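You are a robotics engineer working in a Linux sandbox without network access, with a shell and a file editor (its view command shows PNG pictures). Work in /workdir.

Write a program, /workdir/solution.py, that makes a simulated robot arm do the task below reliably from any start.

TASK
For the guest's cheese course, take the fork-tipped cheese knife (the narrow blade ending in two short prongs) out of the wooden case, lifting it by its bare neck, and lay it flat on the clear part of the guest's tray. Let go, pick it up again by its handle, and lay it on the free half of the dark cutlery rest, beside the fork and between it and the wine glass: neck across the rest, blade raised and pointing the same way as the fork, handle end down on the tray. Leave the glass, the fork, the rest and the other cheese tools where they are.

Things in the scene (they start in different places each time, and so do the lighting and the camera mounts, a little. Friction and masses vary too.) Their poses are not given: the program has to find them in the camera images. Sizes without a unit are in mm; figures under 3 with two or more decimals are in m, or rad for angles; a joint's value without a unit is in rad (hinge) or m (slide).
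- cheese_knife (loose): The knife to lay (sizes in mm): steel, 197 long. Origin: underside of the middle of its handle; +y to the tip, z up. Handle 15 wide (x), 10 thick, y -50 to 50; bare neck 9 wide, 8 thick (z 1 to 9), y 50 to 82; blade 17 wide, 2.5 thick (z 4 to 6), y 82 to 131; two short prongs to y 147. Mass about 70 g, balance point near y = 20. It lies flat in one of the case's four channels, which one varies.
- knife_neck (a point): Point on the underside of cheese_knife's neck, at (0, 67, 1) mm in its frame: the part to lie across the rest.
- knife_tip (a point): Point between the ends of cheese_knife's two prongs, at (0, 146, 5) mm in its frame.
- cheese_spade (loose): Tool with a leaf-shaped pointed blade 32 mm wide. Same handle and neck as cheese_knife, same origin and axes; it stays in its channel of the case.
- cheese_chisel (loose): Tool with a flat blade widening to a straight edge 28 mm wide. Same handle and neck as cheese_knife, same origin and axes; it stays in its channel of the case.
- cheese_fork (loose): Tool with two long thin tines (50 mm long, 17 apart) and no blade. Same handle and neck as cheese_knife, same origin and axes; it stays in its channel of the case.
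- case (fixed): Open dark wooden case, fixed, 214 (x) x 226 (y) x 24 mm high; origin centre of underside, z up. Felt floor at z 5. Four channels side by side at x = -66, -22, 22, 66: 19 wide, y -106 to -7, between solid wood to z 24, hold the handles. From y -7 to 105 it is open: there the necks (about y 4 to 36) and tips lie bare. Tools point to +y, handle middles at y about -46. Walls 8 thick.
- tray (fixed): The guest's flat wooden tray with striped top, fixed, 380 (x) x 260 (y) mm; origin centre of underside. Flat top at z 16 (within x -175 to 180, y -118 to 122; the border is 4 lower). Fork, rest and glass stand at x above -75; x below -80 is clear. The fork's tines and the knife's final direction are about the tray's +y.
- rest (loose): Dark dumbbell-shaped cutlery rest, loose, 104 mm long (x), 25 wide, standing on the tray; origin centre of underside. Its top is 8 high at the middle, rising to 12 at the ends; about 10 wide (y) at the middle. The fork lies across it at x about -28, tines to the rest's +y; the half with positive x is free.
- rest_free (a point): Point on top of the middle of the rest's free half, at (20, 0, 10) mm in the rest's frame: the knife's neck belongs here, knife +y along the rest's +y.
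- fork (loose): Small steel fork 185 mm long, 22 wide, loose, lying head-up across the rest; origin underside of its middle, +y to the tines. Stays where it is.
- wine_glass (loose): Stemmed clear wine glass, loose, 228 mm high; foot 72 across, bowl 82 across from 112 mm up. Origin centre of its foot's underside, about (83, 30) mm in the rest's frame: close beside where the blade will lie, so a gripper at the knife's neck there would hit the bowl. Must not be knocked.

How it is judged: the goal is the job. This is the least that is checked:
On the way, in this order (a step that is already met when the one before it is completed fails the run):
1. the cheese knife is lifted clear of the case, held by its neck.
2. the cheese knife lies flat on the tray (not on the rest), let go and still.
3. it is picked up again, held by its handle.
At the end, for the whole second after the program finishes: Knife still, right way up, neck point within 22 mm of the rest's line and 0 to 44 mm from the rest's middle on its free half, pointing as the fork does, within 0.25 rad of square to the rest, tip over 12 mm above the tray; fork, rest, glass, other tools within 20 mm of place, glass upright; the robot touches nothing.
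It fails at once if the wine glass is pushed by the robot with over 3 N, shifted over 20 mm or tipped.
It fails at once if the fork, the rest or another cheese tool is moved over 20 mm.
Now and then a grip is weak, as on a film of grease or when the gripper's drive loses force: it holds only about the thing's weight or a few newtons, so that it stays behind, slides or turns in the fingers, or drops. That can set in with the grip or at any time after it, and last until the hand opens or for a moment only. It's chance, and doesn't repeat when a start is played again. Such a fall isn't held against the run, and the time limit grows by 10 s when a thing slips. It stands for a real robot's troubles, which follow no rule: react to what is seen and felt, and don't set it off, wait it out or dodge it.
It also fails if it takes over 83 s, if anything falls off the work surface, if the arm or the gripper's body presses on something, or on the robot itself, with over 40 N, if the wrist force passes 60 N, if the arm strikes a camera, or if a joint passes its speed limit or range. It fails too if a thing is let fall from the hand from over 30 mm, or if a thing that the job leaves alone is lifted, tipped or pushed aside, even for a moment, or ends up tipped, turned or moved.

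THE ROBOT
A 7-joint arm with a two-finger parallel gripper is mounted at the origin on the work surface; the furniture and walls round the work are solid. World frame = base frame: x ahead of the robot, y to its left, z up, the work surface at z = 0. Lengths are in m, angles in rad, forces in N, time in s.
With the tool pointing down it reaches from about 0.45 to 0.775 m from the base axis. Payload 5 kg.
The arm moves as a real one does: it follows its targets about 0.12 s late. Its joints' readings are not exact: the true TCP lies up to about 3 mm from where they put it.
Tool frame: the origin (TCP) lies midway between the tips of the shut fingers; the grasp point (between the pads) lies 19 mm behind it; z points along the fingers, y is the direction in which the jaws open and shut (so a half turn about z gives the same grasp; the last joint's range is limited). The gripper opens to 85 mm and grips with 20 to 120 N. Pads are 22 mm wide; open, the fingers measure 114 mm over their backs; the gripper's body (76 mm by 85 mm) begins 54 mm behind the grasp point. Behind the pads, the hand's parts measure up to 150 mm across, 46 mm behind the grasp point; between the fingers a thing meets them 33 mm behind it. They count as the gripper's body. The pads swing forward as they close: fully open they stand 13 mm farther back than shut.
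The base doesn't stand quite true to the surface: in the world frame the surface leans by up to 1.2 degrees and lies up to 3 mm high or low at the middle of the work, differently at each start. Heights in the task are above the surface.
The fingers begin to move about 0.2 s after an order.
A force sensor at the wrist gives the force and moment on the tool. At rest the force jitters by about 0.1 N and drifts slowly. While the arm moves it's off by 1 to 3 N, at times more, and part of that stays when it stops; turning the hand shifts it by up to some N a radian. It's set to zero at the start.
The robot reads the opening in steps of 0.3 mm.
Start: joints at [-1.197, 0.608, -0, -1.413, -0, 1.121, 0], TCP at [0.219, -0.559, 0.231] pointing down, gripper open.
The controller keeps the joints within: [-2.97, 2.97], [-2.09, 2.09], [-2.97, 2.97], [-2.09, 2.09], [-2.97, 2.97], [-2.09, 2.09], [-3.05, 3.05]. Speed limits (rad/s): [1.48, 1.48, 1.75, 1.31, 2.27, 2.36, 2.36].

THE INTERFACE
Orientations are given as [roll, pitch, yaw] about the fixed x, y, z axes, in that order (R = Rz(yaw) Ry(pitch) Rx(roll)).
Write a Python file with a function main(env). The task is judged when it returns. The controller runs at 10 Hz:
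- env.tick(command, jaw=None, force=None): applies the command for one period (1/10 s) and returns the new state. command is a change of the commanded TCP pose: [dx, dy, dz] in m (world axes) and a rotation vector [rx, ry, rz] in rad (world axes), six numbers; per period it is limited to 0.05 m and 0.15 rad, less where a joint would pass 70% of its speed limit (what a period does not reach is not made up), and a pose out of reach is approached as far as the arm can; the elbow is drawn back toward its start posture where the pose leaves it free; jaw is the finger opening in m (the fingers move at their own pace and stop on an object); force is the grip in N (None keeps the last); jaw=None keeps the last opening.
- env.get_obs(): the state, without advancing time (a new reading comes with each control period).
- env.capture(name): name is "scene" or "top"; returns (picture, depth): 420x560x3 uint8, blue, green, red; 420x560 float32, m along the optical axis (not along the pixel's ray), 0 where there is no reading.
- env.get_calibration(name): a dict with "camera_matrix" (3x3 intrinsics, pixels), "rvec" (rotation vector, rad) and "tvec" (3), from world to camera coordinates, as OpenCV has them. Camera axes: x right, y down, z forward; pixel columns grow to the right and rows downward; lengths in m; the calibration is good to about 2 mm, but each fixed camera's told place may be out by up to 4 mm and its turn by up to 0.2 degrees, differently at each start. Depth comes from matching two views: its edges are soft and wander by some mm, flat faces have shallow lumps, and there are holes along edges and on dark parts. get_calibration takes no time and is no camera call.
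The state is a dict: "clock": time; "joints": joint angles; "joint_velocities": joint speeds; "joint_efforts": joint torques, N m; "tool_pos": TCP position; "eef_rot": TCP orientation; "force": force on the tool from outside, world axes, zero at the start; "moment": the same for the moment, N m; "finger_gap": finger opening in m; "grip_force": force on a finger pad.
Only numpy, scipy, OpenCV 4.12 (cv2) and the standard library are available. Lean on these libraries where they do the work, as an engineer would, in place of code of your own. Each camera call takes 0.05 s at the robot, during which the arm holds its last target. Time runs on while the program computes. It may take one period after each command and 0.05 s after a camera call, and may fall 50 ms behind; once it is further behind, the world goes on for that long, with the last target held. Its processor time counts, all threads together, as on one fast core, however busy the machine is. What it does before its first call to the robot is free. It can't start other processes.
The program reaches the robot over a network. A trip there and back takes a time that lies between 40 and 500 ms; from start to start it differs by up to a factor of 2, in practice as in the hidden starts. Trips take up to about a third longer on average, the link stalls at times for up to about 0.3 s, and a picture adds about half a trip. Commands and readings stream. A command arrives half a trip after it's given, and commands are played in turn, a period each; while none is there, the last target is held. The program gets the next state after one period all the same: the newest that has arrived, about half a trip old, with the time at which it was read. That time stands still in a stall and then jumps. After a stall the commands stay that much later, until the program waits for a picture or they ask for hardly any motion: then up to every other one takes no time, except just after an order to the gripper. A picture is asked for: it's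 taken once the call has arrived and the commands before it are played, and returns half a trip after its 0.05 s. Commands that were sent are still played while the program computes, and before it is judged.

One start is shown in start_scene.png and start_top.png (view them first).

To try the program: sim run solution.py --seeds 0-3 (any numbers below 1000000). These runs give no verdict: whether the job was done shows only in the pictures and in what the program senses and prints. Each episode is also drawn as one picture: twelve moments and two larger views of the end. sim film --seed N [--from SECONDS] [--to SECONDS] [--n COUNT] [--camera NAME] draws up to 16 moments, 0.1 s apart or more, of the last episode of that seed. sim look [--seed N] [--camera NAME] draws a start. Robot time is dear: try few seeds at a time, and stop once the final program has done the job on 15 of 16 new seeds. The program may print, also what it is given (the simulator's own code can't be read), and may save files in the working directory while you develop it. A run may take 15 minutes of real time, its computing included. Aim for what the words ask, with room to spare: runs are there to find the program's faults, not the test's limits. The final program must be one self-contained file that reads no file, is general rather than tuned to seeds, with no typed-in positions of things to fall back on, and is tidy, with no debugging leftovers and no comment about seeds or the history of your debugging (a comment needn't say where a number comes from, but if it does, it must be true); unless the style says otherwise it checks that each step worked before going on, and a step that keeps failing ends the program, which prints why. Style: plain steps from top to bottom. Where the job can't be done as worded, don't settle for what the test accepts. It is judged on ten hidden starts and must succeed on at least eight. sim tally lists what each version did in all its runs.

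View /workdir/start_scene.png

View /workdir/start_top.png

```bash
cd /workdir; ls -la; sim --help; sim run --help; sim look --help; sim film --help; nproc; python3 -V
```

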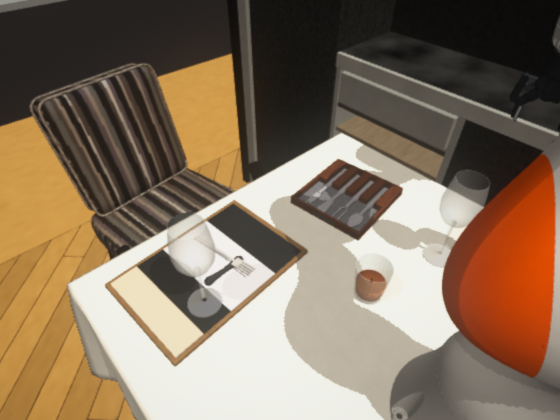

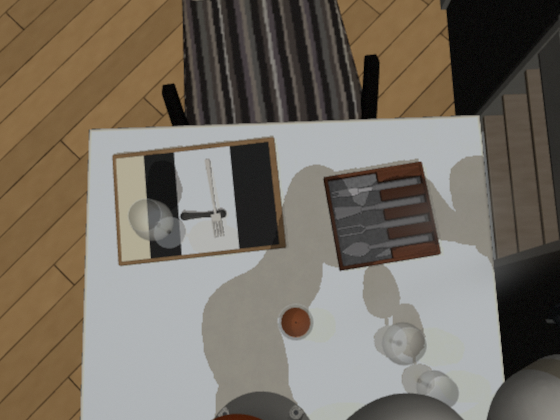

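```text
total 576
drwxr-xr-x  3 agent agent   4096 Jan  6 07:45 .
drwxr-xr-x 23 root  root    4096 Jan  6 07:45 ..
drwxr-xr-x  2 agent agent   4096 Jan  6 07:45 pics
-rw-r--r--  1 agent agent 284906 Jan  1  1970 start_scene.png
-rw-r--r--  1 agent agent 288306 Jan  1  1970 start_top.png
usage: sim [-h] {run,look,film,tally} ...

positional arguments:
  {run,look,film,tally}

options:
  -h, --help            show this help message and exit
usage: sim run [-h] [--seeds SEEDS] [--film] program

positional arguments:
  program

options:
  -h, --help     show this help message and exit
  --seeds SEEDS
  --film
usage: sim look [-h] [--seed SEED] [--camera CAMERA]

options:
  -h, --help       show this help message and exit
  --seed SEED
  --camera CAMERA
usage: sim film [-h] [--seed SEED] [--from START] [--to STOP] [--n N]
                [--camera CAMERA]

options:
  -h, --help       show this help message and exit
  --seed SEED
  --from START
  --to STOP
  --n N
  --camera CAMERA
4
Python 3.13.15
```

```bash
cd /workdir; mkdir -p data; cat > cap.py <<'E'
import numpy as np, pickle, time, os
def main(env):
    o=env.get_obs(); print(o)
    d={'obs':o}
    for n in ('top','scene'):
        d[n+'_cal']=env.get_calibration(n)
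        d[n]=[env.capture(n) for i in range(4)]
        print(d[n+'_cal'], env.get_obs()['clock'])
    for i in range(3): print(env.tick([0]*6)['clock'])
    pickle.dump(d,open('data/c%d.pkl'%len(os.listdir('data')),'wb'))
E
time sim run cap.py --seeds 0-3; ls data pics
```

```text
seed 0: ran (5.28 s)
  peaks (forces smoothed over 0.04 s; joint_speed as a share of its limit): {'wrist_N': 0.04, 'joint_speed': 0.0}
  printed:
    {'clock': 0.0, 'joints': array([-1.19700254e+00,  6.07798828e-01,  4.83532923e-06, -1.41319860e+00,
           -3.99292565e-08,  1.12059257e+00,  4.78066067e-06]), 'joint_velocities': array([-0.00057171, -0.00054735, -0.00054851, -0.00050277,  0.00045158,
            0.00067507,  0.00021351]), 'joint_efforts': array([-2.02332513e-01, -5.76674192e+01, -6.05893735e-01,  2.40523212e+01,
           -6.53408333e-01, -3.46378114e-02,  9.10499827e-03]), 'tool_pos': array([ 0.21908904, -0.55855953,  0.2313223 ]), 'eef_rot': array([-3.14158993e+00, -2.65043646e-06, -1.19700334e+00]), 'force': array([0., 0., 0.]), 'moment': array([-0.00220638, -0.00142717, -0.00331875]), 'grip_force': 0.0, 'finger_gap': 0.085347}
    {'camera_matrix': array([[601.14978646,   0.        , 281.11518617],
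           [  0.        , 601.14978646, 208.00515653],
           [  0.        ,   0.        ,   1.        ]]), 'rvec': array([ 2.12903166, -2.12210686,  0.17744119]), 'tvec': array([-0.05939693,  0.53145419,  1.27330435])} 1.6417
    {'camera_matrix': array([[378.76187957,   0.        , 277.15226947],
           [  0.        , 378.76187957, 211.25280805],
           [  0.        ,   0.        ,   1.        ]]), 'rvec': array([ 0.95827983, -2.4757087 ,  1.00562904]), 'tvec': array([0.30727326, 0.31605013, 0.65605839])} 3.4167
    3.5
    3.6167
    3.7167
seed 1: ran (4.62 s)
  peaks (forces smoothed over 0.04 s; joint_speed as a share of its limit): {'wrist_N': 0.05, 'joint_speed': 0.0}
  printed:
    {'clock': 0.0, 'joints': array([-1.19699951e+00,  6.07801471e-01,  4.79665577e-07, -1.41320188e+00,
            7.98067623e-07,  1.12060056e+00, -1.22873686e-06]), 'joint_velocities': array([-5.19535081e-04,  4.77085414e-04,  5.02186541e-04,  1.27649383e-03,
            6.82828075e-04,  1.56669411e-03,  2.14328121e-05]), 'joint_efforts': array([ 9.34354876e-01, -5.78460124e+01, -6.11318027e-02,  2.39831477e+01,
           -5.94163316e-01, -1.54073822e-02,  8.93013737e-03]), 'tool_pos': array([ 0.21908708, -0.55855569,  0.23131953]), 'eef_rot': array([-3.14159166e+00,  1.12646473e-05, -1.19699823e+00]), 'force': array([0., 0., 0.]), 'moment': array([ 0.00327497, -0.00749299,  0.00221688]), 'grip_force': 0.0, 'finger_gap': 0.085347}
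    {'camera_matrix': array([[601.14978646,   0.        , 281.11518617],
           [  0.        , 601.14978646, 208.00515653],
           [  0.        ,   0.        ,   1.        ]]), 'rvec': array([ 2.13518457, -2.17535077,  0.15375792]), 'tvec': array([-0.0674296 ,  0.5037941 ,  1.28709703])} 1.3583
    {'camera_matrix': array([[378.76187957,   0.        , 277.15226947],
           [  0.        , 378.76187957, 211.25280805],
           [  0.        ,   0.        ,   1.        ]]), 'rvec': array([ 1.04930982, -2.44828331,  1.01211985]), 'tvec': array([0.33342066, 0.33765153, 0.65426371])} 2.8
    2.9
    2.9917
    3.0833
seed 2: ran (4.32 s)
  peaks (forces smoothed over 0.04 s; joint_speed as a share of its limit): {'wrist_N': 0.03, 'joint_speed': 0.0}
  printed:
    {'clock': 0.0, 'joints': array([-1.19699536e+00,  6.07801732e-01,  2.56456828e-06, -1.41319893e+00,
           -2.56426249e-06,  1.12060325e+00,  7.35761991e-07]), 'joint_velocities': array([ 0.00041182,  0.00021297,  0.00048251, -0.00092285,  0.00046752,
           -0.00026126,  0.00017496]), 'joint_efforts': array([-4.67418235e-01, -5.76236103e+01, -7.41810970e-01,  2.40674752e+01,
           -6.62436323e-01, -3.72822953e-02, -1.57350319e-03]), 'tool_pos': array([ 0.21908986, -0.55855521,  0.23132044]), 'eef_rot': array([ 3.14159181e+00,  1.12525730e-05, -1.19699287e+00]), 'force': array([0., 0., 0.]), 'moment': array([ 0.00082479,  0.00430299, -0.00234357]), 'grip_force': 0.0, 'finger_gap': 0.085347}
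    {'camera_matrix': array([[601.14978646,   0.        , 281.11518617],
           [  0.        , 601.14978646, 208.00515653],
           [  0.        ,   0.        ,   1.        ]]), 'rvec': array([ 2.08953864, -2.15436524,  0.16480513]), 'tvec': array([-0.05471047,  0.51662879,  1.29710996])} 1.1917
    {'camera_matrix': array([[378.76187957,   0.        , 277.15226947],
           [  0.        , 378.76187957, 211.25280805],
           [  0.        ,   0.        ,   1.        ]]), 'rvec': array([ 1.01736017, -2.45317275,  1.00177728]), 'tvec': array([0.29865831, 0.32976425, 0.65769789])} 2.5167
    2.6167
    2.7
    2.825
seed 3: ran (5.4 s)
  peaks (forces smoothed over 0.04 s; joint_speed as a share of its limit): {'wrist_N': 0.03, 'joint_speed': 0.0}
  printed:
    {'clock': 0.0, 'joints': array([-1.19699816e+00,  6.07801165e-01, -6.10065645e-07, -1.41319932e+00,
            5.05843781e-06,  1.12059885e+00,  1.78364203e-06]), 'joint_velocities': array([ 3.79175035e-05,  3.94898596e-04, -1.08902793e-06, -1.46356964e-04,
           -2.17101976e-04, -1.51136463e-04,  4.69578711e-05]), 'joint_efforts': array([-1.17206939e+00, -5.80878049e+01, -1.08911467e+00,  2.38621859e+01,
           -6.89573898e-01,  5.99654315e-03,  1.10669286e-02]), 'tool_pos': array([ 0.21908898, -0.55855685,  0.23132064]), 'eef_rot': array([-3.14158845e+00,  6.68594348e-06, -1.19700264e+00]), 'force': array([0., 0., 0.]), 'moment': array([-0.00217964, -0.00303009, -0.00463353]), 'grip_force': 0.0, 'finger_gap': 0.085347}
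    {'camera_matrix': array([[601.14978646,   0.        , 281.11518617],
           [  0.        , 601.14978646, 208.00515653],
           [  0.        ,   0.        ,   1.        ]]), 'rvec': array([ 2.10916902, -2.13744584,  0.17827987]), 'tvec': array([-0.06183653,  0.5128488 ,  1.28550177])} 1.675
    {'camera_matrix': array([[378.76187957,   0.        , 277.15226947],
           [  0.        , 378.76187957, 211.25280805],
           [  0.        ,   0.        ,   1.        ]]), 'rvec': array([ 1.04833975, -2.42560233,  1.01915621]), 'tvec': array([0.30793862, 0.33182906, 0.65240224])} 3.475
    3.6083
    3.725
    3.7833
seed 0 drawn, picture: /workdir/pics/film_4_0.png
seed 1 drawn, picture: /workdir/pics/film_4_1.png
seed 2 drawn, picture: /workdir/pics/film_4_2.png
seed 3 drawn, picture: /workdir/pics/film_4_3.png
4 run
data:
c0.pkl
c1.pkl
c2.pkl
c3.pkl

pics:
film_4_0.png
film_4_1.png
film_4_2.png
film_4_3.png

real	0m14.787s
user	0m0.023s
sys	0m0.008s
```

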